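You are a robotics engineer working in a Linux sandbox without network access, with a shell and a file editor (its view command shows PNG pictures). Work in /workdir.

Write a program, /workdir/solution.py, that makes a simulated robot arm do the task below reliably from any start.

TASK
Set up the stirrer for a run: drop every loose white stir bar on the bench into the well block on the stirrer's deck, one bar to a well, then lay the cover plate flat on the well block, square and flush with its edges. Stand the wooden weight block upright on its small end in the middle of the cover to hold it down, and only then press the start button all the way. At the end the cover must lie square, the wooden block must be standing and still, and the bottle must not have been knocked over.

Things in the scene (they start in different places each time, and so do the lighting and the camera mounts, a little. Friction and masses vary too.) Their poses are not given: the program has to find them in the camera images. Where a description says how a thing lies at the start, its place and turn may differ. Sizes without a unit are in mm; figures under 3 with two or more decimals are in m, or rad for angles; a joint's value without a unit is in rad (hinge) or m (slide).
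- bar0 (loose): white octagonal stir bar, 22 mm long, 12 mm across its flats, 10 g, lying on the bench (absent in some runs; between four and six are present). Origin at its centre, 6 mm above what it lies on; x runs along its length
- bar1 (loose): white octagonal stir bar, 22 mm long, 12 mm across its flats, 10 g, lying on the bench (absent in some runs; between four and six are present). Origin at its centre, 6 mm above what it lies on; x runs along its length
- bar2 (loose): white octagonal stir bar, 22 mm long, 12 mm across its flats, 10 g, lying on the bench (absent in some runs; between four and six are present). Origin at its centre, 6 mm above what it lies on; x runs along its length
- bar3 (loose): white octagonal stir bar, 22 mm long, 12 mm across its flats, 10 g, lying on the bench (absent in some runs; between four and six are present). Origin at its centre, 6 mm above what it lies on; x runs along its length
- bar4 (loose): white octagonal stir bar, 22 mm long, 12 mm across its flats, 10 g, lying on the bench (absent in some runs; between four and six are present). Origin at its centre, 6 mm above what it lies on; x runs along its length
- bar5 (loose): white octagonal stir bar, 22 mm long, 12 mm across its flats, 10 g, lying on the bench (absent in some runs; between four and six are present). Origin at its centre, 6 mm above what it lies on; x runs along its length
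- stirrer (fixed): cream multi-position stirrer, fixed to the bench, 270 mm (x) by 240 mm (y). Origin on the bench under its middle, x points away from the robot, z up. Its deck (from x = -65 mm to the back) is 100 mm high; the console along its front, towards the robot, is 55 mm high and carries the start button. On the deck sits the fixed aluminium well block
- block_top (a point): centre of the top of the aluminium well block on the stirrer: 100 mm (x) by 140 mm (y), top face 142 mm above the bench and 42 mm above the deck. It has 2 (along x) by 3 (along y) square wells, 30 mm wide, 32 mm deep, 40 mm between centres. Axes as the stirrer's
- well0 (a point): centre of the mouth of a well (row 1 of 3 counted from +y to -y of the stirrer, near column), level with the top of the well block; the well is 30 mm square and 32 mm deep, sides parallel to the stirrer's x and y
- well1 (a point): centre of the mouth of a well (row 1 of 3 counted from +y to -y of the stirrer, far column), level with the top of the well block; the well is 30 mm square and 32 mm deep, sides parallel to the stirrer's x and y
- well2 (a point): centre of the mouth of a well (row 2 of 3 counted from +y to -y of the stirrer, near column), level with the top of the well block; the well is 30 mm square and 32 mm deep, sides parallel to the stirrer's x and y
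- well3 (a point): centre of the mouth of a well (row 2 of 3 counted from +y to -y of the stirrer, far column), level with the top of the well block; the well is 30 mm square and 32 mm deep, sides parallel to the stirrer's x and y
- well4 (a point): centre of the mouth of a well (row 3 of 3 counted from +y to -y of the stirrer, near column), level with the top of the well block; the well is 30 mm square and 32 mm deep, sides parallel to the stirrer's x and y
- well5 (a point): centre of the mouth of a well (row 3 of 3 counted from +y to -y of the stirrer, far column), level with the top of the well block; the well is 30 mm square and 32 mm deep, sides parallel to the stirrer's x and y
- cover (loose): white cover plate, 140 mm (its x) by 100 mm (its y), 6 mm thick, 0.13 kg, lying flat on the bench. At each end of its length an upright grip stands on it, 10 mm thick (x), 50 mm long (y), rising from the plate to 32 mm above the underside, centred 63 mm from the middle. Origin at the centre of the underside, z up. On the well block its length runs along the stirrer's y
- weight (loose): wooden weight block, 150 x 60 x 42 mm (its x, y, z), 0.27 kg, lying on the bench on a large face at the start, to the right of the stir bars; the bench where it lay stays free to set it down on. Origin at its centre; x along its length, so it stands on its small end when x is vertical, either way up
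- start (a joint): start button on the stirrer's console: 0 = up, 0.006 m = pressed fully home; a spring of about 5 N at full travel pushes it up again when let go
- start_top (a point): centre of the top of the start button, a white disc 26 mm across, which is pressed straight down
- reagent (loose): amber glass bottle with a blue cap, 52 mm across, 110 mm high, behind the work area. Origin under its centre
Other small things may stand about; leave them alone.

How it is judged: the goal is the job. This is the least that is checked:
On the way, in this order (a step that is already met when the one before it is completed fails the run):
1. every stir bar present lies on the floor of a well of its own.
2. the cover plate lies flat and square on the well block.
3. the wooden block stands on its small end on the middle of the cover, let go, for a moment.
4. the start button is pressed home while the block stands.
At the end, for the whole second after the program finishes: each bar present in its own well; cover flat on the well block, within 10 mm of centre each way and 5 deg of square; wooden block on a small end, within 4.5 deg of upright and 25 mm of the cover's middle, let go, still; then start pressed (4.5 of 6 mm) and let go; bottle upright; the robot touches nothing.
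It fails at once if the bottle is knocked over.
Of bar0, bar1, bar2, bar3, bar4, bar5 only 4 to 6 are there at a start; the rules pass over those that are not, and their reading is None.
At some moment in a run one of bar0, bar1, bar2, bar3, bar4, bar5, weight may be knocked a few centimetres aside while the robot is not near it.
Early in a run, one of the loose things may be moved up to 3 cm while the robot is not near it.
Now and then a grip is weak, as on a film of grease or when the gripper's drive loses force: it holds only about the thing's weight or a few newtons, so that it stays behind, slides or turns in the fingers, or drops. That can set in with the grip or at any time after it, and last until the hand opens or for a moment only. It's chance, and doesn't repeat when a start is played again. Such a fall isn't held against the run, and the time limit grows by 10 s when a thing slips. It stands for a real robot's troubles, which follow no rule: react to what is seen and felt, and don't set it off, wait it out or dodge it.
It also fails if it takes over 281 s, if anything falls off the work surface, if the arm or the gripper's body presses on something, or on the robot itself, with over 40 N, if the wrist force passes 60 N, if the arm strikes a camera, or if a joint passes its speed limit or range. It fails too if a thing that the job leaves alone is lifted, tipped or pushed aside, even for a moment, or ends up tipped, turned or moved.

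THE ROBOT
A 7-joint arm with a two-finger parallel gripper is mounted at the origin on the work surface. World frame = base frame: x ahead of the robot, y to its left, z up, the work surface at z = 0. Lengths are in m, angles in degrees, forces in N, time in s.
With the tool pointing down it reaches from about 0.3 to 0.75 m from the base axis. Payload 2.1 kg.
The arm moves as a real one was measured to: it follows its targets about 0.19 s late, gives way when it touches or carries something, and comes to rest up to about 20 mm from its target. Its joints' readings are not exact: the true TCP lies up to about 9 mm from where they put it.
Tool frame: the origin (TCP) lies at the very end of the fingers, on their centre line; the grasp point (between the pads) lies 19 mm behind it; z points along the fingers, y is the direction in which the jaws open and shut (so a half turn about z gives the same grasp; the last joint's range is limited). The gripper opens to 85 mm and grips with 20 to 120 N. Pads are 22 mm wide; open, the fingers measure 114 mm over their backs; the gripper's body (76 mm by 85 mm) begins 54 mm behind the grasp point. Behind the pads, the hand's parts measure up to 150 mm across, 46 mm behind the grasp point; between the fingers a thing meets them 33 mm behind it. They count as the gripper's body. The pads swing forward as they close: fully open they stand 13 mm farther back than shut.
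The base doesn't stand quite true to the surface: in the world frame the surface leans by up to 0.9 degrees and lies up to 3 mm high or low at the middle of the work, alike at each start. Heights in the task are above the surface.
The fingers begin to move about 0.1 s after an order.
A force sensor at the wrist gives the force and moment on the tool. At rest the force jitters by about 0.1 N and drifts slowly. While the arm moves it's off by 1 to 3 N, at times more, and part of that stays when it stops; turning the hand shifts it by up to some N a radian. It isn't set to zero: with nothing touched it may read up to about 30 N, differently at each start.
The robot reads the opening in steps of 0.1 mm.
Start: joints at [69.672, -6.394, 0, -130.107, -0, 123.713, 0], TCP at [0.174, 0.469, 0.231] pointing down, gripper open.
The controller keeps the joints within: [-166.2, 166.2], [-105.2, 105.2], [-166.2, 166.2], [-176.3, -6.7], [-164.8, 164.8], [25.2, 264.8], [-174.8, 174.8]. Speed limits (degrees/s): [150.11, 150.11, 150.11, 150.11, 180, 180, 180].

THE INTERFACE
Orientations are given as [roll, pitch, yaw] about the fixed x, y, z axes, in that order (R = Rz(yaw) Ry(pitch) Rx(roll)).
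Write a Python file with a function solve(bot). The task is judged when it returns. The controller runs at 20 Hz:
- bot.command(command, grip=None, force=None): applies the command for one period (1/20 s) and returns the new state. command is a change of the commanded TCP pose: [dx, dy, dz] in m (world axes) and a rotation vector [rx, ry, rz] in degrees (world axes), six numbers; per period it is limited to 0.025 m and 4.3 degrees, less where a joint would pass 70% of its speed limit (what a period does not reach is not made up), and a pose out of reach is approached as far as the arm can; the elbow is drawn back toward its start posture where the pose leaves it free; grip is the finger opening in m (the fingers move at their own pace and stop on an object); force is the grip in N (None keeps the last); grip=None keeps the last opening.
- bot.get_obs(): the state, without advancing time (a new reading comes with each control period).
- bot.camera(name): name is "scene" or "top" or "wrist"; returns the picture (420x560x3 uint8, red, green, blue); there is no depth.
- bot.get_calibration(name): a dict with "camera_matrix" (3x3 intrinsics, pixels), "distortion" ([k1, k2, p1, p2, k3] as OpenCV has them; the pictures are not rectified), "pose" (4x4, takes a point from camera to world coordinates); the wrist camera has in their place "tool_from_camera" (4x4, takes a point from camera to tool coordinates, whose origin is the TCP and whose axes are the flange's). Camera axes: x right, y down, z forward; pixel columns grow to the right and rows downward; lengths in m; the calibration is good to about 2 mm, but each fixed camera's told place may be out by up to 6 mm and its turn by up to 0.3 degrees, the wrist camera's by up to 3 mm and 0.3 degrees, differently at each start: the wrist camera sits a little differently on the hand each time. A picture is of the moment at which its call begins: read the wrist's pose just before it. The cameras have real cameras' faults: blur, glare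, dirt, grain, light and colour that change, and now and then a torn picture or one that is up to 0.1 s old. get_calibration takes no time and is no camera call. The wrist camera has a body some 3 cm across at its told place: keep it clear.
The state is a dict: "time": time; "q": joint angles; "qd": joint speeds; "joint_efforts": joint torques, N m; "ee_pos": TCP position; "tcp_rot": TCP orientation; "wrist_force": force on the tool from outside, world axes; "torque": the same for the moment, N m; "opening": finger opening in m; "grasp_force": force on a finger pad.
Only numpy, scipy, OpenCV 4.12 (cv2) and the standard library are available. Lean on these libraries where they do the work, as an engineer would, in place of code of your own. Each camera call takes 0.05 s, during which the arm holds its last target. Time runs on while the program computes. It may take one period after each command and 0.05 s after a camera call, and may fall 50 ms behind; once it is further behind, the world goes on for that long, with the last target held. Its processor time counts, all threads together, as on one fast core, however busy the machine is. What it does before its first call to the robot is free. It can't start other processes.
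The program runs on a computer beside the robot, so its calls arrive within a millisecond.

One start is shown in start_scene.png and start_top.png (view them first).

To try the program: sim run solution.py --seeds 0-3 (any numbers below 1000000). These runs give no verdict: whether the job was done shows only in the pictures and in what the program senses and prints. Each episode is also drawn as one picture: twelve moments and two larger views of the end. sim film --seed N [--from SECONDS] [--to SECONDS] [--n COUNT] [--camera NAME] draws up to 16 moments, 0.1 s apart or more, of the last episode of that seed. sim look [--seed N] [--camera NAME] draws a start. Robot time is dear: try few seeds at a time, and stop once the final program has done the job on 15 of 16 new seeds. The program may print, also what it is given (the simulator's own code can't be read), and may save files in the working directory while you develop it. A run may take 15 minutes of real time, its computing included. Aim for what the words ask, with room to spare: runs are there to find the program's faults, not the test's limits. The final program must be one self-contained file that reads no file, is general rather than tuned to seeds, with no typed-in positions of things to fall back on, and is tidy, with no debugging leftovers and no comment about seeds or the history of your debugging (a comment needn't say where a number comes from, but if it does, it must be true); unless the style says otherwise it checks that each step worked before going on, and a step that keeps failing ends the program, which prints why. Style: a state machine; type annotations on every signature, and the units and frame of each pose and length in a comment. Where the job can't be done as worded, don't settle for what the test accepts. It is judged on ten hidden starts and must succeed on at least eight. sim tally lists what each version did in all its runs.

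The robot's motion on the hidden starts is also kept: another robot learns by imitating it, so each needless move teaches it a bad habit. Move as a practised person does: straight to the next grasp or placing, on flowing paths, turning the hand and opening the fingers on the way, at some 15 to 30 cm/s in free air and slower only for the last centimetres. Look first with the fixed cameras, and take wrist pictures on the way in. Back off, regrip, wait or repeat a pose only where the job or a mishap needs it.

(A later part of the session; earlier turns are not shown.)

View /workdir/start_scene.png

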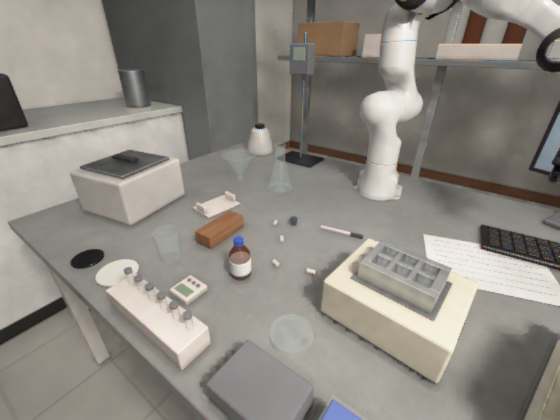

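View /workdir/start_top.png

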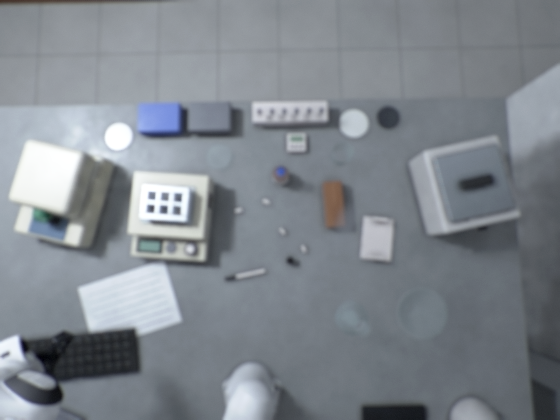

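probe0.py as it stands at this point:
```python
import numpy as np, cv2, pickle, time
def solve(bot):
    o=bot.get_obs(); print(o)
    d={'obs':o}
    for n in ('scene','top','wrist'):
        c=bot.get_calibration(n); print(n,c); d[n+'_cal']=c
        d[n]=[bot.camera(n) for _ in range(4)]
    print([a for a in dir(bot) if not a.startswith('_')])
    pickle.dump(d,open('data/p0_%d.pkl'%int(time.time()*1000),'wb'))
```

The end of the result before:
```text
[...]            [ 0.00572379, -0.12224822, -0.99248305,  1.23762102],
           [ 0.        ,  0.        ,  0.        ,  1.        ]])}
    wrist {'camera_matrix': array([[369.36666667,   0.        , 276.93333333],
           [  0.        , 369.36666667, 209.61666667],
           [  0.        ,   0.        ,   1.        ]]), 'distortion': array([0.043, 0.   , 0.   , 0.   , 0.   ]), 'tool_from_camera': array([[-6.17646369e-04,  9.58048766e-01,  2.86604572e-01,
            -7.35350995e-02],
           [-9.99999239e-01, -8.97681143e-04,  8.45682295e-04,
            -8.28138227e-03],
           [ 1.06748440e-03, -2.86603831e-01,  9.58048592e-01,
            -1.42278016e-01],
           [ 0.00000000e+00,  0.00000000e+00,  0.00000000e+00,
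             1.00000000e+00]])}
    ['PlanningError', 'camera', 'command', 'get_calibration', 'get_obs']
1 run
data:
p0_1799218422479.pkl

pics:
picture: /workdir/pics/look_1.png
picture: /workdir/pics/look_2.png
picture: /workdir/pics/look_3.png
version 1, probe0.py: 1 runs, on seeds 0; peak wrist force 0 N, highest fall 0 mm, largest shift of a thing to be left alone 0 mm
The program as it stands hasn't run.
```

```bash
cd /workdir; sim run probe0.py --seeds 1-11 | grep -E "^seed"; ls data pics; cat > show0.py <<'E'
import pickle,glob,cv2,numpy as np
fs=sorted(glob.glob('data/p0_*'))
D=[pickle.load(open(f,'rb')) for f in fs]
for n in('top','scene'):
  for k in range(2):
    ims=[d[n][0][:,:,::-1] for d in D[k*6:k*6+6]]
    cv2.imwrite(f'pics/all_{n}{k}.png',np.vstack([np.hstack(ims[:3]),np.hstack(ims[3:])]))
for d in D: print(d['top_cal']['pose'][:3,3],d['scene_cal']['pose'][:3,3],d['wrist_cal']['tool_from_camera'][:3,3], d['obs']['ee_pos'])
E
python3 show0.py
```

View /workdir/pics/all_top0.png

View /workdir/pics/all_top1.png

View /workdir/pics/all_scene0.png

```text
seed 1: ran (1.9 s)
seed 2: ran (1.9 s)
seed 3: ran (1.9 s)
seed 4: ran (1.9 s)
seed 5: ran (1.9 s)
seed 6: ran (1.9 s)
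seed 7: ran (1.9 s)
seed 8: ran (1.9 s)
seed 9: ran (1.9 s)
seed 10: ran (1.9 s)
seed 11: ran (1.9 s)
data:
p0_1799218422479.pkl
p0_1799218447687.pkl
p0_1799218447789.pkl
p0_1799218448144.pkl
p0_1799218448885.pkl
p0_1799218454967.pkl
p0_1799218455864.pkl
p0_1799218455968.pkl
p0_1799218456922.pkl
p0_1799218461734.pkl
p0_1799218462929.pkl
p0_1799218462942.pkl

pics:
look_1.png
look_2.png
look_3.png
[ 0.4172623  -0.08922485  1.23762102] [1.03864923 0.31337359 0.52863117] [-0.0735351  -0.00828138 -0.14227802] [0.17357684 0.46853179 0.2285686 ]
[ 0.41098827 -0.06159658  1.26383813] [1.05806393 0.31947639 0.51452237] [-0.07353045 -0.00827823 -0.14228607] [0.1735699  0.46855299 0.22856398]
[ 0.42401054 -0.07839105  1.26491041] [1.057278   0.30404063 0.51585036] [-0.07353369 -0.00828039 -0.14228055] [0.17357724 0.46854122 0.22856238]
[ 0.39959881 -0.07857221  1.25850786] [1.04173037 0.29181347 0.49036071] [-0.07353536 -0.00828046 -0.14228193] [0.17358095 0.46853525 0.22855431]
[ 0.40062922 -0.09166206  1.26195457] [1.05485246 0.32912192 0.5153767 ] [-0.07353711 -0.00828084 -0.14228213] [0.17357812 0.46854772 0.22856789]
[ 0.40961909 -0.06676319  1.2495994 ] [1.04508659 0.30111498 0.5145995 ] [-0.07353013 -0.00827877 -0.14228359] [0.17356874 0.46852341 0.22855466]
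[ 0.43676649 -0.09275121  1.25231145] [1.04036759 0.3075466  0.52120718] [-0.0735352  -0.00828054 -0.14228144] [0.17359958 0.46853855 0.22857132]
[ 0.39651505 -0.08806031  1.24253662] [1.0331912  0.29604336 0.48961927] [-0.073538   -0.00828031 -0.14228516] [0.17358202 0.46851428 0.22854008]
[ 0.43158187 -0.07012366  1.25459111] [1.07225037 0.31244081 0.4895257 ] [-0.07353042 -0.00827806 -0.14228672] [0.17360052 0.46854945 0.22857639]
[ 0.40992921 -0.07924975  1.26328016] [1.04639944 0.32029764 0.50137924] [-0.0735324  -0.0082794  -0.14228325] [0.1735673  0.46857027 0.22859493]
[ 0.40648087 -0.08667442  1.26914542] [1.03349852 0.32973516 0.51356319] [-0.07353321 -0.00827823 -0.14228877] [0.17357633 0.46852633 0.22854287]
[ 0.43632716 -0.08824981  1.26910472] [1.0419254  0.318219   0.51275202] [-0.07353465 -0.00828081 -0.14227983] [0.17357958 0.46853928 0.22855525]
```

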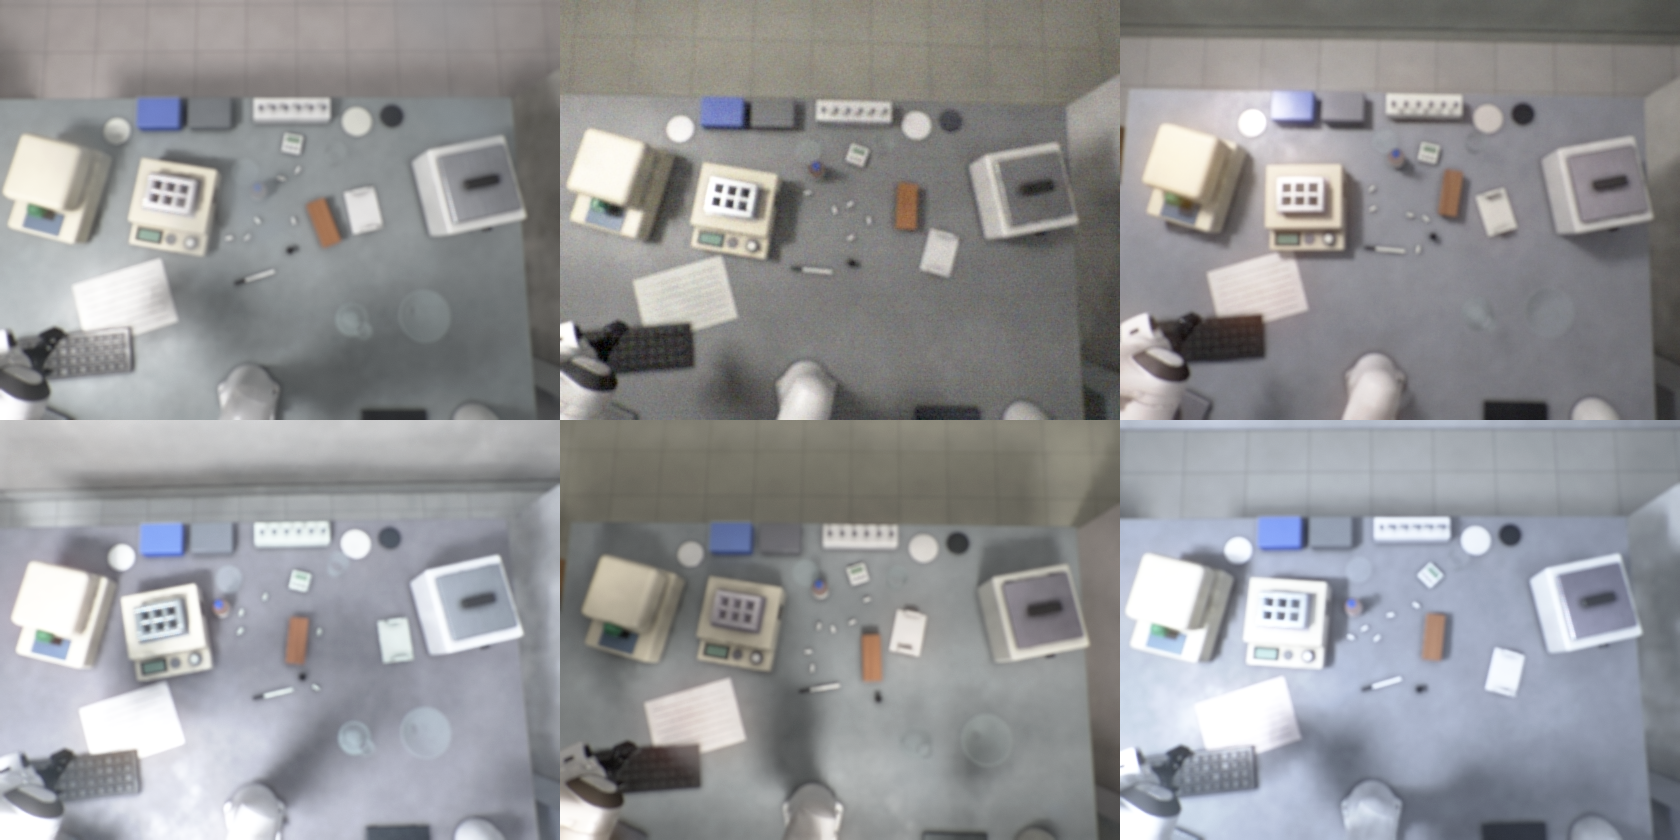

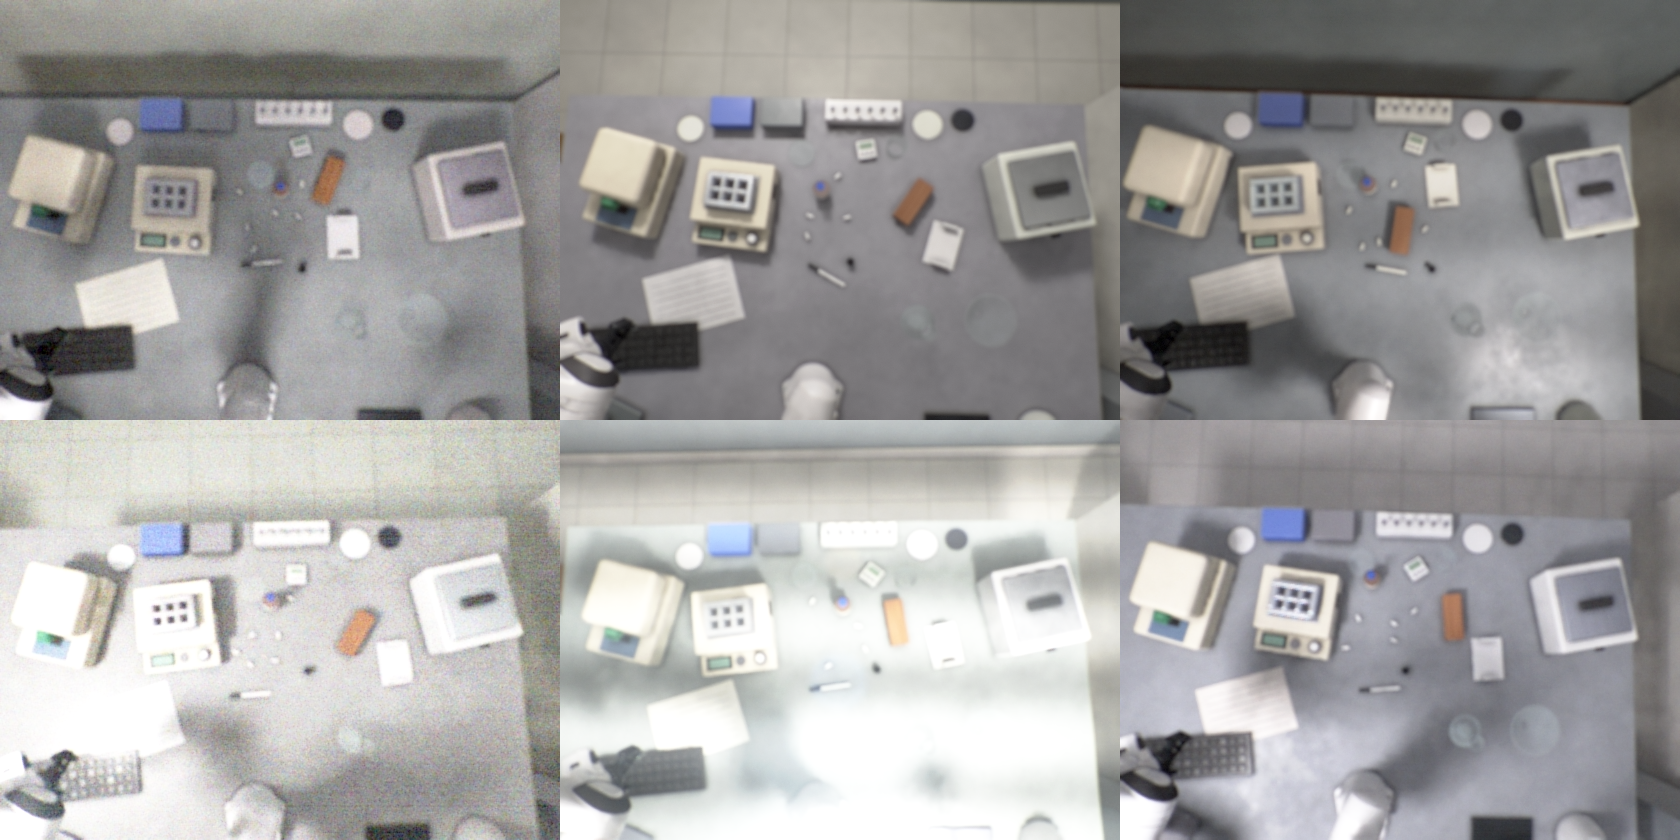

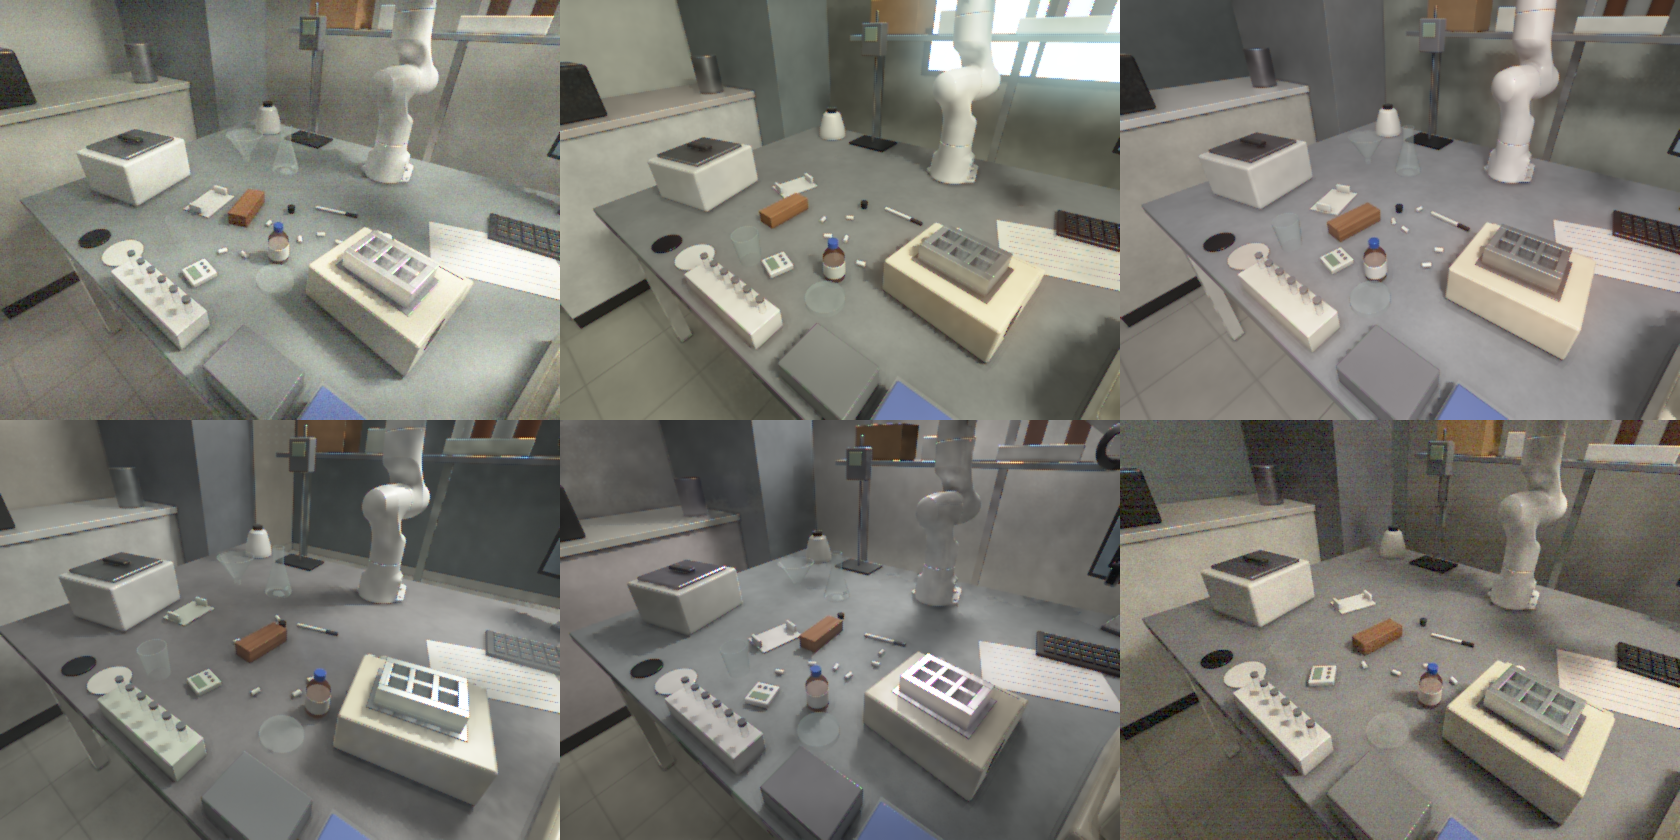

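```bash
cd /workdir; cat > probe1.py <<'E'
import numpy as np, cv2, pickle, time
from scipy.spatial.transform import Rotation as Ro
def solve(bot):
    d={n+'_cal':bot.get_calibration(n) for n in ('scene','top','wrist')}
    d['top']=[bot.camera('top') for _ in range(2)];d['scene']=[bot.camera('scene') for _ in range(2)]
    log=[];pics=[]
    S={'p':np.array([0.174,0.469,0.231]),'R':Ro.from_euler('xyz',[180,0,69.672],degrees=True)}
    def step(p,R,grip=None):
        o=bot.command(np.r_[p-S['p'],(R*S['R'].inv()).as_rotvec(degrees=True)],grip)
        S['p']=p;S['R']=R;log.append((p,R.as_matrix(),o))
    def go(p,yaw,T,grip=None,hold=20,pitch=0):
        p=np.array(p,float);R=Ro.from_euler('xyz',[180,pitch,yaw],degrees=True)
        p0,R0=S['p'],S['R'];rv=(R*R0.inv()).as_rotvec();n=int(T*20)
        for i in range(1,n+1):
            s=i/n;s=s**3*(10-15*s+6*s*s)
            step(p0+s*(p-p0),Ro.from_rotvec(rv*s)*R0,grip)
        for i in range(hold):step(p,R)
        o=bot.get_obs();pics.append((o,bot.camera('wrist'),bot.camera('top'),bot.camera('scene')))
        print(p,np.round((o['ee_pos']-p)*1000,1),np.round((Ro.from_euler('xyz',o['tcp_rot'],degrees=True)*R.inv()).as_rotvec(degrees=True),2),o['wrist_force'].round(1),o['opening'])
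    go([.48,.18,.27],0,2.5)
    go([.53,.18,.20],0,1.,grip=.04)
    go([.53,.18,.20],0,.5,grip=0.)
    go([.535,.18,.20],0,.5,grip=0.012)
    go([.54,.18,.20],0,.5,grip=.03)
    go([.54,.185,.20],0,.5)
    go([.54,.19,.20],0,.5)
    go([.54,.19,.195],0,.5)
    go([.52,-.05,.20],0,1.5,grip=.085)
    go([.55,-.25,.20],0,1.5)
    go([.50,-.35,.16],-60,1.5)
    go([.50,-.05,.16],60,2.5)
    d['log']=log;d['pics']=pics
    pickle.dump(d,open('data/p1_%d.pkl'%int(d['top_cal']['pose'][0,3]*1e5),'wb'))
E
sim run probe1.py --seeds 0-1; ls data | grep p1
```

```text
seed 0: ran (28.8 s)
  peaks (forces smoothed over 0.04 s; joint_speed as a share of its limit): {'wrist_N': 1.16, 'joint_speed': 0.35}
  printed:
    [0.48 0.18 0.27] [ 1.1 -3.1 -5.7] [-0.3  -1.    1.08] [  3.7   6.1 -10.9] 0.08537600000000001
    [0.53 0.18 0.2 ] [-3.8 -3.8 -5.7] [-1.09  0.47 -0.46] [  3.8   6.  -10.9] 0.04002
    [0.53 0.18 0.2 ] [-4.1 -3.1 -5.9] [-0.87  0.56 -0.45] [  3.8   6.  -10.9] 0.0
    [0.535 0.18  0.2  ] [-5.4 -3.  -3.8] [-0.64  0.31 -0.59] [  3.7   6.  -10.7] 0.011948
    [0.54 0.18 0.2 ] [-4.8 -2.5 -4.2] [-0.54  0.17 -0.69] [  3.7   6.  -10.7] 0.030044
    [0.54  0.185 0.2  ] [-4.5 -2.7 -4.1] [-0.46  0.12 -0.25] [  3.8   6.1 -10.8] 0.030044
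    [0.54 0.19 0.2 ] [-4.1 -3.1 -4.2] [-0.39  0.08  0.16] [  3.5   6.  -10.6] 0.030044
    [0.54  0.19  0.195] [-5.2 -3.5 -3.9] [-0.55  0.52  0.16] [  3.8   5.9 -10.9] 0.030044
    [ 0.52 -0.05  0.2 ] [ 2.6 -0.6 -5.5] [-0.28  1.39 -0.66] [  3.9   6.1 -10.8] 0.085028
    [ 0.55 -0.25  0.2 ] [-0.4 -0.1 -6.1] [-0.68 -0.5  -0.4 ] [  3.8   6.1 -10.8] 0.085028
    [ 0.5  -0.35  0.16] [-5.3  3.5 -4.7] [0.61 0.78 1.06] [  3.4   5.5 -10.5] 0.085028
    [ 0.5  -0.05  0.16] [ 2.4  1.1 -6.6] [ 0.58  1.47 -1.93] [  3.5   6.2 -10.9] 0.085028
seed 1: ran (28.8 s)
  peaks (forces smoothed over 0.04 s; joint_speed as a share of its limit): {'wrist_N': 1.16, 'joint_speed': 0.35}
  printed:
    [0.48 0.18 0.27] [ 1.1 -3.1 -5.7] [-0.3  -1.    1.08] [ 0.6 -6.  -2.9] 0.08537600000000001
    [0.53 0.18 0.2 ] [-3.8 -3.8 -5.6] [-1.09  0.47 -0.47] [ 0.5 -6.  -2.6] 0.04002
    [0.53 0.18 0.2 ] [-4.1 -3.1 -5.8] [-0.87  0.56 -0.45] [ 0.4 -6.  -2.6] 0.0
    [0.535 0.18  0.2  ] [-5.4 -3.  -3.8] [-0.64  0.31 -0.59] [ 0.6 -6.  -2.6] 0.011948
    [0.54 0.18 0.2 ] [-4.8 -2.5 -4.1] [-0.54  0.17 -0.69] [ 0.6 -6.2 -2.8] 0.030044
    [0.54  0.185 0.2  ] [-4.5 -2.7 -4.1] [-0.46  0.12 -0.25] [ 0.7 -6.3 -2.8] 0.030044
    [0.54 0.19 0.2 ] [-4.1 -3.1 -4.2] [-0.39  0.08  0.16] [ 0.6 -5.9 -2.7] 0.030044
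    [0.54  0.19  0.195] [-5.2 -3.5 -3.9] [-0.55  0.52  0.16] [ 0.5 -6.1 -2.8] 0.030044
    [ 0.52 -0.05  0.2 ] [ 2.6 -0.7 -5.5] [-0.28  1.39 -0.66] [ 0.8 -6.  -2.7] 0.085028
    [ 0.55 -0.25  0.2 ] [-0.4 -0.1 -6.1] [-0.68 -0.5  -0.4 ] [ 0.7 -6.3 -2.7] 0.085028
    [ 0.5  -0.35  0.16] [-5.3  3.5 -4.7] [0.61 0.78 1.06] [ 0.6 -5.6 -2.8] 0.085028
    [ 0.5  -0.05  0.16] [ 2.4  1.1 -6.6] [ 0.58  1.47 -1.92] [ 1.  -6.3 -2.5] 0.085028
seed 0 drawn, picture: /workdir/pics/film_14_0.png
seed 1 drawn, picture: /workdir/pics/film_14_1.png
2 run
p1_39959.pkl
p1_41726.pkl
```

```bash
cd /workdir; cat > show1.py <<'E'
import pickle,glob,cv2,numpy as np
for k,f in enumerate(sorted(glob.glob('data/p1_*'))):
    d=pickle.load(open(f,'rb'))
    ims=[d['pics'][i][1][:,:,::-1] for i in (0,1,2,3,4,8,9,10,11)]
    cv2.imwrite(f'pics/w{k}.png',np.vstack([np.hstack(ims[i:i+3]) for i in (0,3,6)]))
E
python3 show1.py
```

View /workdir/pics/w0.png

View /workdir/pics/w1.png

View /workdir/pics/film_14_0.png

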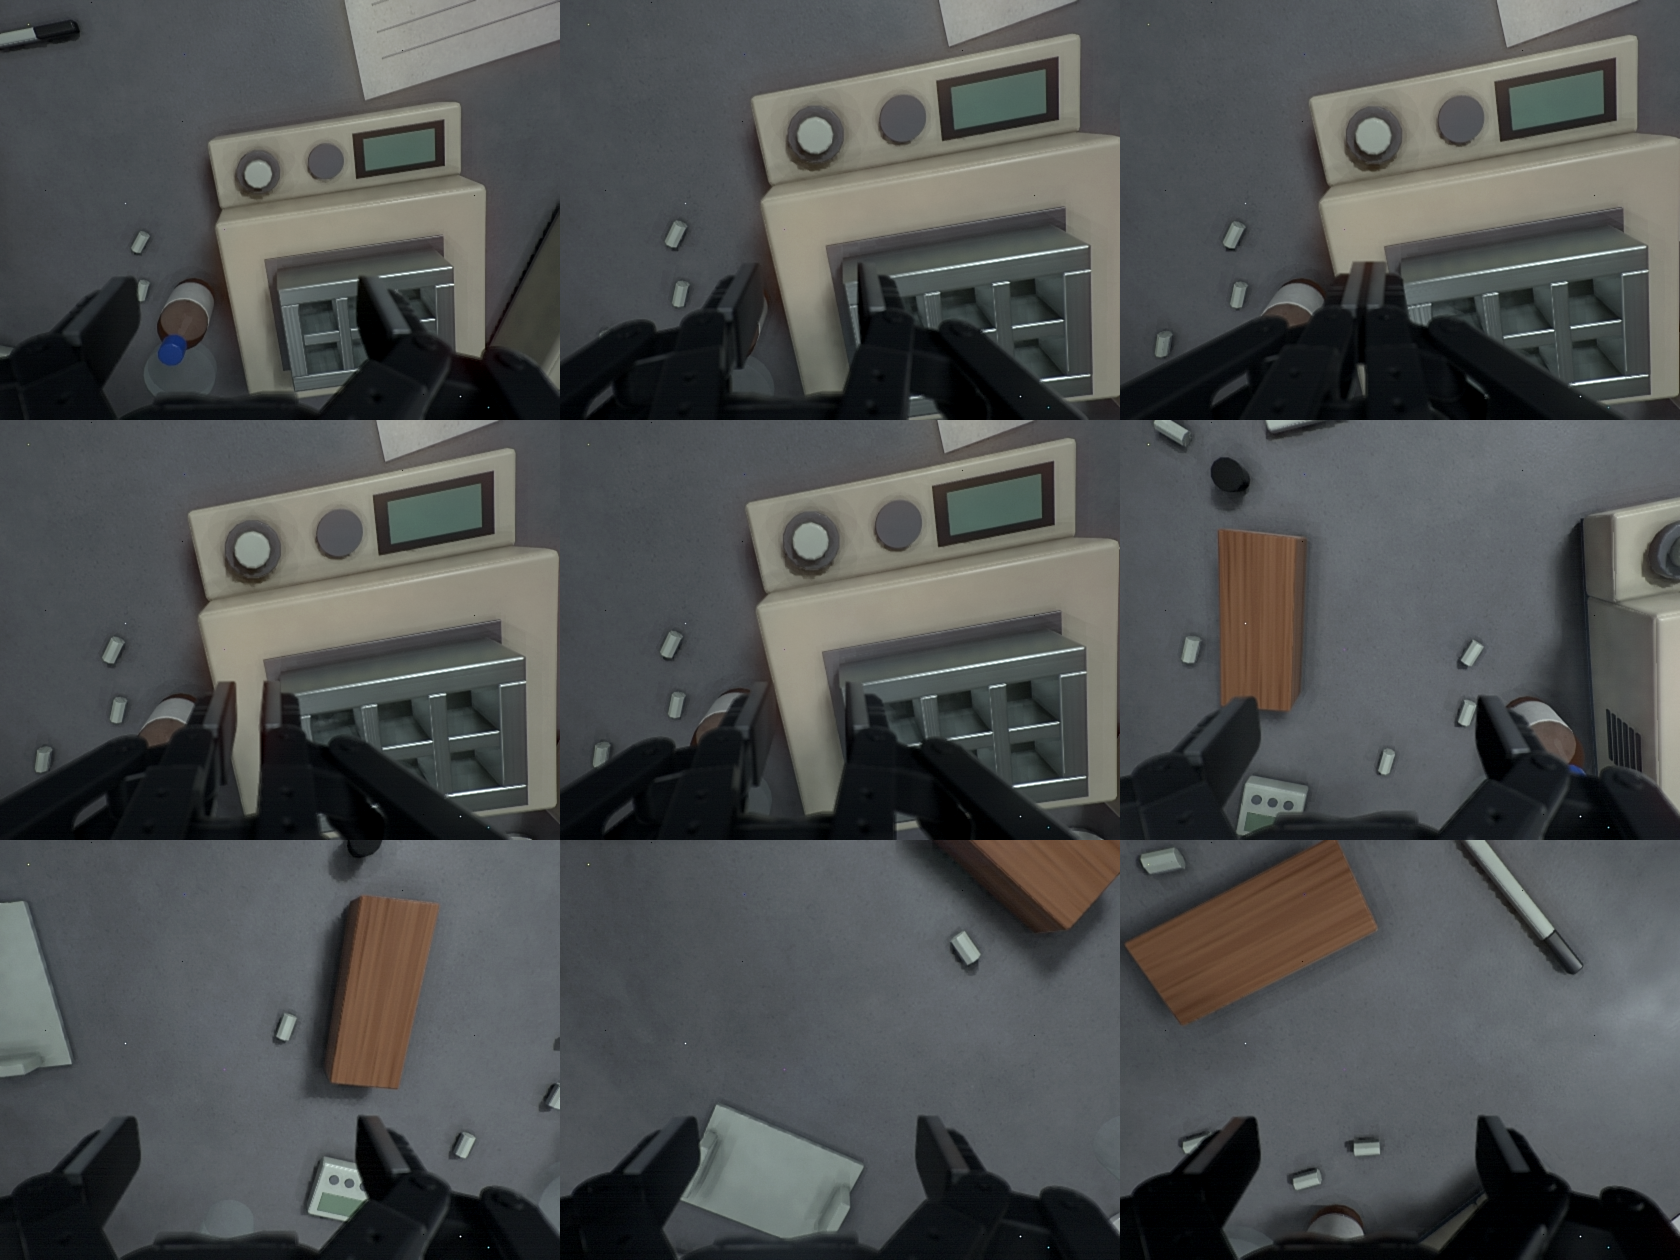

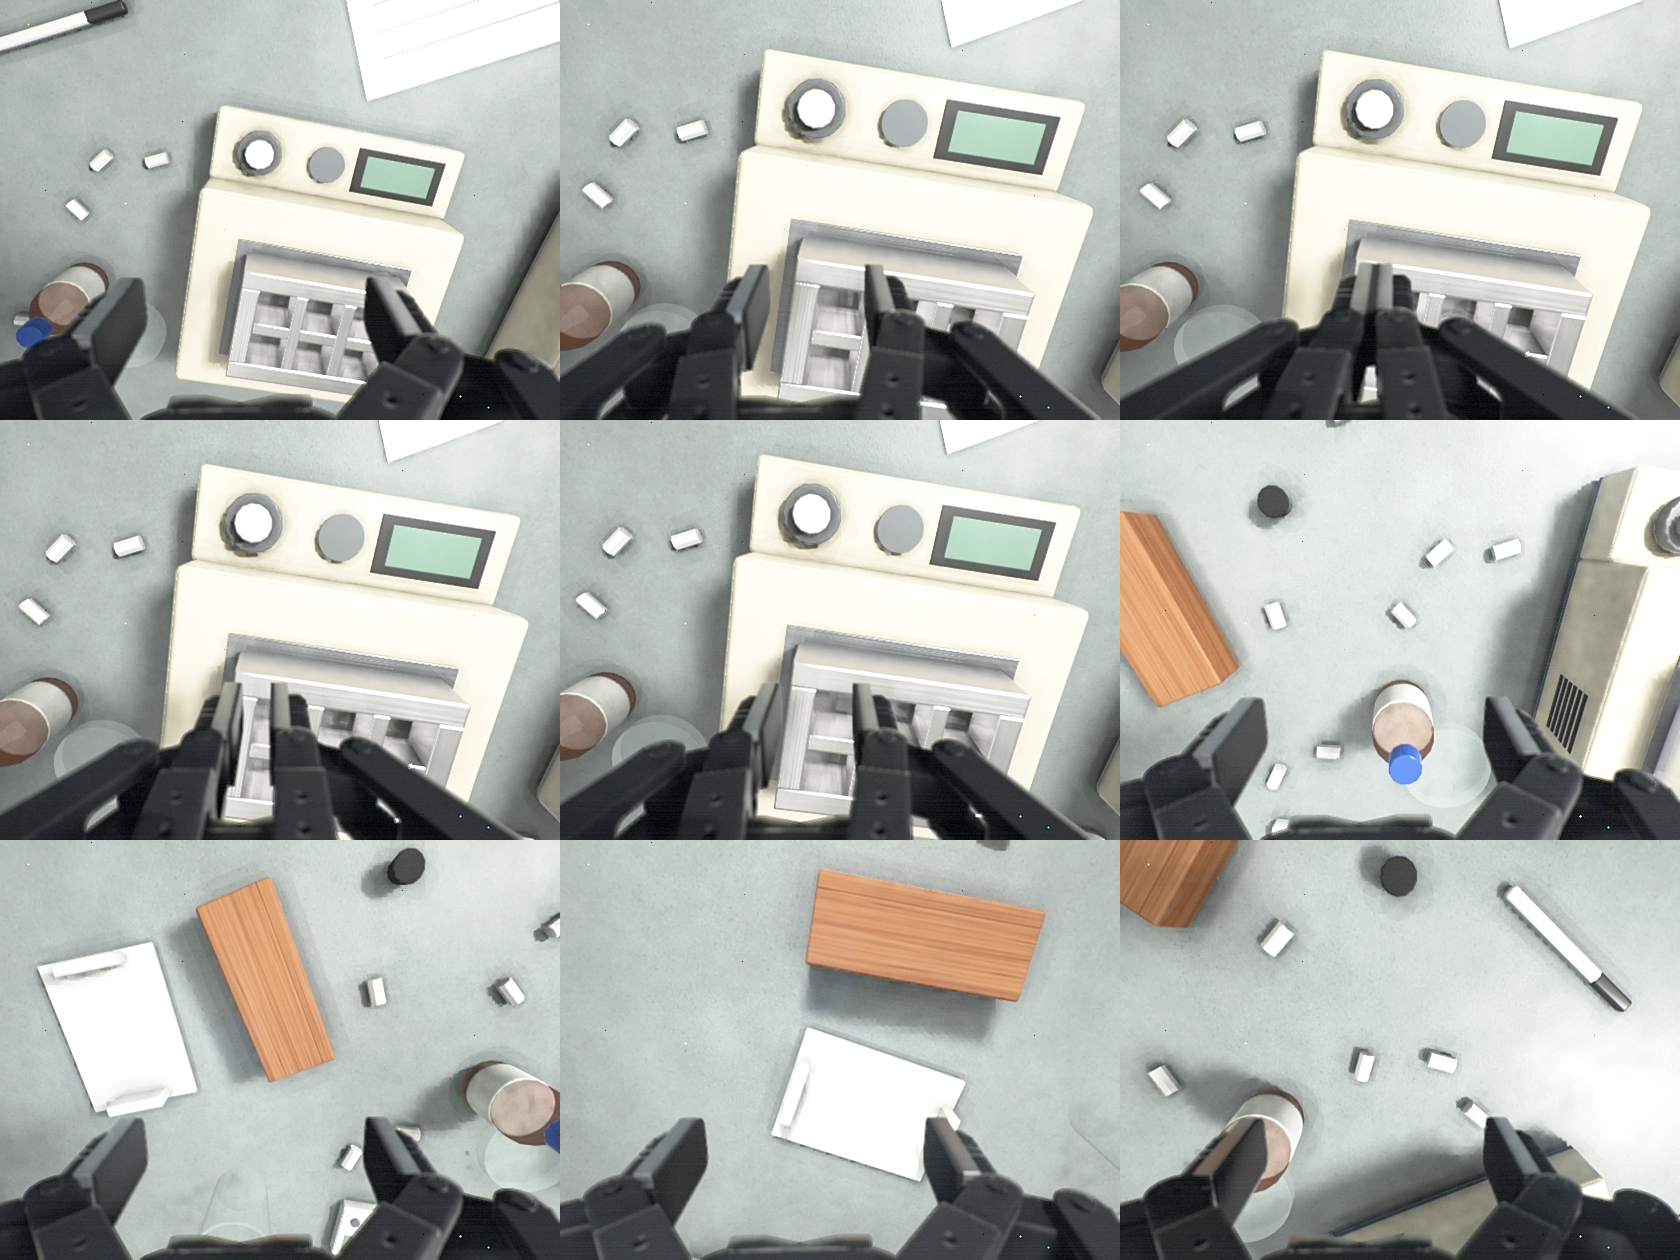

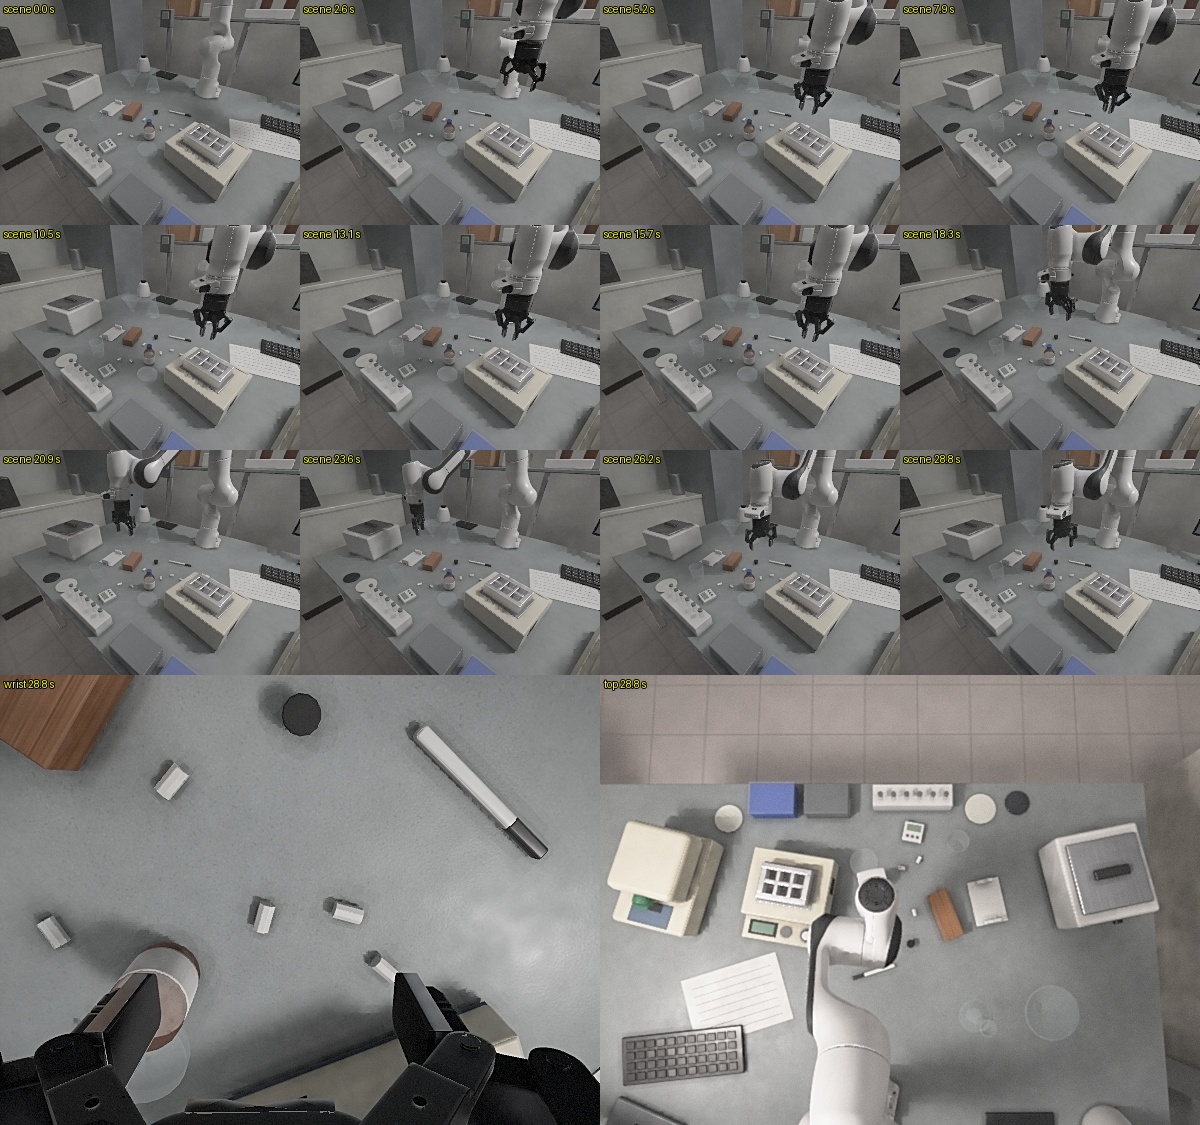

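```bash
cd /workdir; cat > kin.py <<'E'
import numpy as np
from scipy.spatial.transform import Rotation as Ro
DH=[(0,.333,0),(0,0,-90),(0,.316,90),(.0825,0,90),(-.0825,.384,-90),(0,0,90),(.088,0,90)]
def frames(q,tool):
    T=np.eye(4);F=[]
    for (a,d,al),t in zip(DH,np.radians(q)):
        ca,sa=np.cos(np.radians(al)),np.sin(np.radians(al));c,s=np.cos(t),np.sin(t)
        T=T@np.array([[c,-s,0,a],[s*ca,c*ca,-sa,-d*sa],[s*sa,c*sa,ca,d*ca],[0,0,0,1]]);F.append(T)
    E=np.eye(4);E[2,3]=tool
    return F,T@E
E
cat > an1.py <<'E'
import pickle,glob,numpy as np
from kin import *
d=pickle.load(open('data/p1_41726.pkl','rb'))
L=d['log']
for i in (0,100,400,500):
    o=L[i][2];F,T=frames(o['q'],0)
    print(np.linalg.inv(T)@np.r_[o['ee_pos'],1], Ro.from_matrix(T[:3,:3]).as_euler('xyz',degrees=True)-o['tcp_rot'])
for p in d['pics']: print(p[0]['q'].round(1))
P=np.array([l[0] for l in L]);M=np.array([l[2]['ee_pos'] for l in L]);t=np.array([l[2]['time'] for l in L]);Fo=np.array([l[2]['wrist_force'] for l in L])
np.set_printoptions(suppress=True,linewidth=200)
for i in list(range(0,112,2))+list(range(290,345,2)): print(i,round(t[i],2),(P[i]*1000).round(1),((M[i]-P[i])*1000).round(1),Fo[i].round(1),round(L[i][2]['opening']*1000,1))
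for lag in range(1,7): print(lag,np.std(M[lag:]-P[:-lag],0)*1000)
E
python3 an1.py
```

```text
[ 1.17961196e-16 -8.04911693e-16  2.80400000e-01  1.00000000e+00] [-1.13686838e-13  5.09037257e-14 -1.42108547e-14]
[-3.33066907e-16 -6.04551131e-16  2.80400000e-01  1.00000000e+00] [-8.52651283e-14 -3.81361609e-14  1.27120536e-14]
[ 0.00000000e+00 -4.30211422e-16  2.80400000e-01  1.00000000e+00] [-1.13686838e-13  2.54241073e-14  2.57571742e-14]
[ 6.10622664e-16 -3.88578059e-16  2.80400000e-01  1.00000000e+00] [-2.84217094e-14  1.01779696e-13  2.84217094e-14]
[  32.4   -7.   -11.6 -125.7   -2.3  119.7   21. ]
[  25.4    5.8   -6.6 -121.    -0.3  125.9   19.4]
[  22.9    5.8   -4.2 -121.    -0.3  125.9   19.4]
[  21.4    5.9   -2.8 -120.5   -0.3  125.9   19.4]
[  20.5    6.7   -2.  -119.5   -0.3  125.9   19.3]
[  20.3    7.    -1.4 -119.2   -0.3  125.9   19.3]
[  20.3    7.2   -1.  -118.9   -0.3  125.9   19.3]
[  20.3    7.7   -1.  -118.9   -0.3  125.9   19.3]
[   2.4    1.3   -7.8 -126.5   -0.3  126.4   -4.6]
[ -16.6   12.7   -8.1 -112.     1.7  125.3  -25.1]
[ -26.7   16.8   -8.9 -112.     3.3  127.6   21.7]
[ -13.4    1.8    7.7 -132.7    0.3  133.   -64. ]
0 0.25 [174. 469. 231.] [-0.4 -0.4 -2.4] [  3.3   6.3 -10.8] 85.4
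2 0.35 [174.6 468.4 231.1] [-1.   0.1 -2.5] [  3.4   6.5 -10.7] 85.4
4 0.45 [176.6 466.5 231.3] [-3.   2.  -2.8] [  3.4   6.3 -10.7] 85.4
6 0.55 [180.7 462.6 231.9] [-6.7  5.7 -3.3] [  3.    6.4 -11. ] 85.4
8 0.65 [187.4 456.4 232.7] [-11.1  11.2  -4.1] [  2.8   7.  -10.6] 85.4
10 0.75 [196.8 447.5 233.9] [-15.2  17.7  -5.6] [  2.2   6.5 -10.3] 85.4
12 0.85 [209.  436.  235.5] [-18.9  24.6  -7.9] [  3.1   6.4 -10.7] 85.4
14 0.95 [223.9 421.9 237.4] [-22.4  31.  -10.2] [  2.6   6.5 -11.4] 85.4
16 1.05 [241.3 405.5 239.6] [-25.7  36.7 -11.7] [  3.    7.1 -10.9] 85.4
18 1.15 [260.7 387.1 242.1] [-28.3  41.4 -12.3] [  3.5   7.  -10.9] 85.4
20 1.25 [281.9 367.1 244.7] [-29.9  44.7 -12.4] [  3.    6.9 -10.8] 85.4
22 1.35 [304.1 346.1 247.6] [-31.1  46.2 -12.2] [  2.9   7.4 -12.1] 85.4
24 1.45 [327.  324.5 250.5] [-31.8  46.3 -11.8] [  3.3   5.7 -11. ] 85.4
26 1.55 [349.9 302.9 253.4] [-31.8  45.2 -11.2] [  3.4   7.1 -10.6] 85.4
28 1.65 [372.1 281.9 256.3] [-31.5  43.  -11. ] [ 4.1  7.1 -9.9] 85.4
30 1.75 [393.3 261.9 258.9] [-31.5  39.4 -12.2] [  3.7   6.8 -11.2] 85.4
32 1.85 [412.7 243.5 261.4] [-31.5  34.8 -13. ] [  4.7   5.9 -11.6] 85.4
34 1.95 [430.1 227.1 263.6] [-31.   30.  -11.7] [  4.9   5.9 -11.4] 85.4
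36 2.05 [445.  213.  265.5] [-29.1  25.1  -9.2] [  4.9   5.8 -10.6] 85.4
38 2.15 [457.2 201.5 267.1] [-25.6  20.1  -7.1] [  3.5   6.2 -10.9] 85.4
40 2.25 [466.6 192.6 268.3] [-21.   15.1  -6. ] [  4.2   5.6 -10.1] 85.4
42 2.35 [473.3 186.4 269.1] [-15.9  10.2  -5.8] [  4.2   5.6 -11. ] 85.4
44 2.45 [477.4 182.5 269.7] [-10.6   5.7  -6. ] [  4.    6.3 -11. ] 85.4
46 2.55 [479.4 180.6 269.9] [-5.8  1.8 -6.2] [  4.    5.8 -10.8] 85.4
48 2.65 [480. 180. 270.] [-1.8 -1.5 -6.4] [  4.3   5.8 -10.9] 85.4
50 2.75 [480. 180. 270.] [ 0.7 -3.6 -6.5] [  4.    6.  -11.1] 85.4
52 2.85 [480. 180. 270.] [ 1.5 -4.1 -6.5] [  3.8   5.8 -10.9] 85.4
54 2.95 [480. 180. 270.] [ 1.5 -3.6 -6.3] [  3.9   6.2 -10.8] 85.4
56 3.05 [480. 180. 270.] [ 1.2 -3.1 -6.2] [  3.9   6.1 -10.9] 85.4
58 3.15 [480. 180. 270.] [ 1.1 -2.9 -6. ] [  4.    6.1 -11.2] 85.4
60 3.25 [480. 180. 270.] [ 1.1 -2.9 -5.9] [  4.    6.  -10.8] 85.4
62 3.35 [480. 180. 270.] [ 1.1 -3.1 -5.8] [  3.9   6.  -10.7] 85.4
64 3.45 [480. 180. 270.] [ 1.2 -3.1 -5.8] [  3.8   6.1 -10.9] 85.4
66 3.55 [480. 180. 270.] [ 1.1 -3.1 -5.7] [  3.8   6.1 -10.9] 85.4
68 3.65 [480. 180. 270.] [ 1.1 -3.1 -5.8] [  3.7   6.1 -10.9] 85.4
70 3.9 [480.1 180.  269.9] [ 1.  -3.1 -5.7] [  3.7   6.  -11. ] 85.4
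72 4.0 [481.3 180.  268.1] [-0.2 -3.1 -4. ] [  3.5   6.2 -10.9] 79.8
74 4.1 [485.2 180.  262.8] [-4.1 -3.2  1.1] [  3.6   6.  -10.7] 66.2
76 4.2 [491.8 180.  253.5] [-10.5  -3.6   8.7] [  3.7   6.1 -10.2] 51.6
78 4.3 [500.3 180.  241.5] [-18.2  -4.7  16.5] [  3.5   6.  -10.3] 40.1
80 4.4 [509.7 180.  228.5] [-23.7  -5.5  22.2] [  2.9   6.2 -10.2] 40.0
82 4.5 [518.2 180.  216.5] [-25.   -5.6  23.4] [  3.6   6.  -10.7] 40.0
84 4.6 [524.8 180.  207.2] [-23.1  -5.7  19.3] [  4.1   6.4 -10.8] 40.0
86 4.7 [528.7 180.  201.9] [-18.6  -5.9  11.3] [  3.7   5.5 -10.9] 40.0
88 4.8 [529.9 180.  200.1] [-13.1  -6.2   2. ] [  3.9   5.9 -11.8] 40.0
90 4.9 [530. 180. 200.] [-8.6 -6.1 -4.9] [  4.3   5.9 -11.5] 40.0
92 5.0 [530. 180. 200.] [-6.3 -5.8 -7.5] [  4.    5.9 -11.3] 40.0
94 5.1 [530. 180. 200.] [-5.1 -5.1 -7.1] [  3.2   6.  -10.9] 40.0
96 5.2 [530. 180. 200.] [-4.2 -4.4 -6. ] [  3.5   5.8 -10.8] 40.0
98 5.3 [530. 180. 200.] [-3.7 -4.2 -5.6] [  3.8   6.  -10.8] 40.0
100 5.4 [530. 180. 200.] [-3.7 -4.1 -5.5] [  3.6   6.2 -11. ] 40.0
102 5.5 [530. 180. 200.] [-3.7 -4.  -5.5] [  3.6   6.  -11. ] 40.0
104 5.6 [530. 180. 200.] [-3.8 -4.  -5.6] [  3.6   5.9 -10.9] 40.0
106 5.7 [530. 180. 200.] [-3.8 -3.9 -5.6] [  3.6   6.1 -10.9] 40.0
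108 5.8 [530. 180. 200.] [-3.8 -3.9 -5.7] [  3.7   6.1 -10.9] 40.0
110 6.05 [530. 180. 200.] [-3.9 -3.8 -5.7] [  3.7   5.9 -10.8] 40.0
290 15.95 [540.  189.9 195. ] [-5.2 -3.4 -3.8] [  3.8   6.1 -10.7] 30.0
292 16.05 [539.8 187.9 195. ] [-5.  -1.4 -3.9] [  3.7   6.  -10.7] 36.0
294 16.15 [539.3 181.5 195.2] [-4.4  4.8 -4. ] [  3.7   6.2 -10.8] 50.7
296 16.25 [538.3 169.2 195.4] [-2.8 15.3 -4.3] [  3.7   6.3 -10.7] 65.3
298 16.35 [536.7 150.9 195.8] [ 0.5 28.4 -4.7] [  3.5   6.6 -10.7] 79.0
300 16.45 [534.8 127.2 196.3] [ 5.2 41.  -5.8] [  3.3   6.9 -10.6] 85.0
302 16.55 [532.5  99.6 196.9] [ 9.2 49.5 -7.9] [  3.6   7.4 -11.1] 85.0
304 16.65 [530.   70.  197.5] [11.7 53.1 -9.5] [  4.1   6.6 -10.8] 85.0
306 16.75 [527.5  40.4 198.1] [13.1 52.3 -9.7] [  3.8   6.4 -10.8] 85.0
308 16.85 [525.2  12.8 198.7] [13.  47.7 -8.9] [  4.3   5.6 -10.5] 85.0
310 16.95 [523.3 -10.9 199.2] [11.6 40.3 -7.7] [  3.9   4.9 -10.9] 85.0
312 17.05 [521.7 -29.2 199.6] [ 9.3 31.  -6.5] [  4.2   4.7 -10.4] 85.0
314 17.15 [520.7 -41.5 199.8] [ 6.9 20.7 -5.6] [  3.4   5.6 -10.1] 85.0
316 17.25 [520.2 -47.9 200. ] [ 4.7 10.6 -5.2] [  3.4   5.  -10.5] 85.0
318 17.35 [520.  -49.9 200. ] [ 3.3  2.5 -5. ] [  3.6   5.  -11. ] 85.0
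320 17.45 [520. -50. 200.] [ 2.7 -1.7 -5.2] [  3.5   5.3 -11. ] 85.0
322 17.55 [520. -50. 200.] [ 2.5 -2.3 -5.3] [  3.7   5.8 -11.2] 85.0
324 17.65 [520. -50. 200.] [ 2.5 -1.7 -5.4] [  3.6   5.9 -11.3] 85.0
326 17.75 [520. -50. 200.] [ 2.6 -0.8 -5.4] [  3.5   6.2 -10.9] 85.0
328 17.85 [520. -50. 200.] [ 2.6 -0.4 -5.4] [  3.6   6.4 -11. ] 85.0
330 17.95 [520. -50. 200.] [ 2.6 -0.5 -5.4] [  3.6   6.4 -10.8] 85.0
332 18.05 [520. -50. 200.] [ 2.6 -0.6 -5.5] [  3.8   6.2 -10.7] 85.0
334 18.15 [520. -50. 200.] [ 2.6 -0.7 -5.5] [  3.8   6.2 -10.7] 85.0
336 18.25 [520. -50. 200.] [ 2.6 -0.7 -5.5] [  3.7   6.1 -10.7] 85.0
338 18.35 [520. -50. 200.] [ 2.6 -0.7 -5.5] [  3.8   6.1 -10.8] 85.0
340 18.6 [520.  -50.1 200. ] [ 2.6 -0.5 -5.5] [  3.6   6.1 -10.6] 85.0
342 18.7 [520.3 -51.7 200. ] [ 2.4  1.1 -5.5] [  3.9   6.1 -10.8] 85.0
344 18.8 [521.1 -57.1 200. ] [ 1.5  6.1 -5.5] [  3.8   6.5 -10.9] 85.0
1 [ 6.58922423 12.17833317  3.59759434]
2 [5.08630268 8.01781704 2.77096355]
3 [4.36758601 4.22504898 2.01540535]
4 [4.81612068 3.11565525 1.4850119 ]
5 [6.18996739 6.33861863 1.47645928]
6 [ 8.02796486 10.45010745  2.00279123]
```

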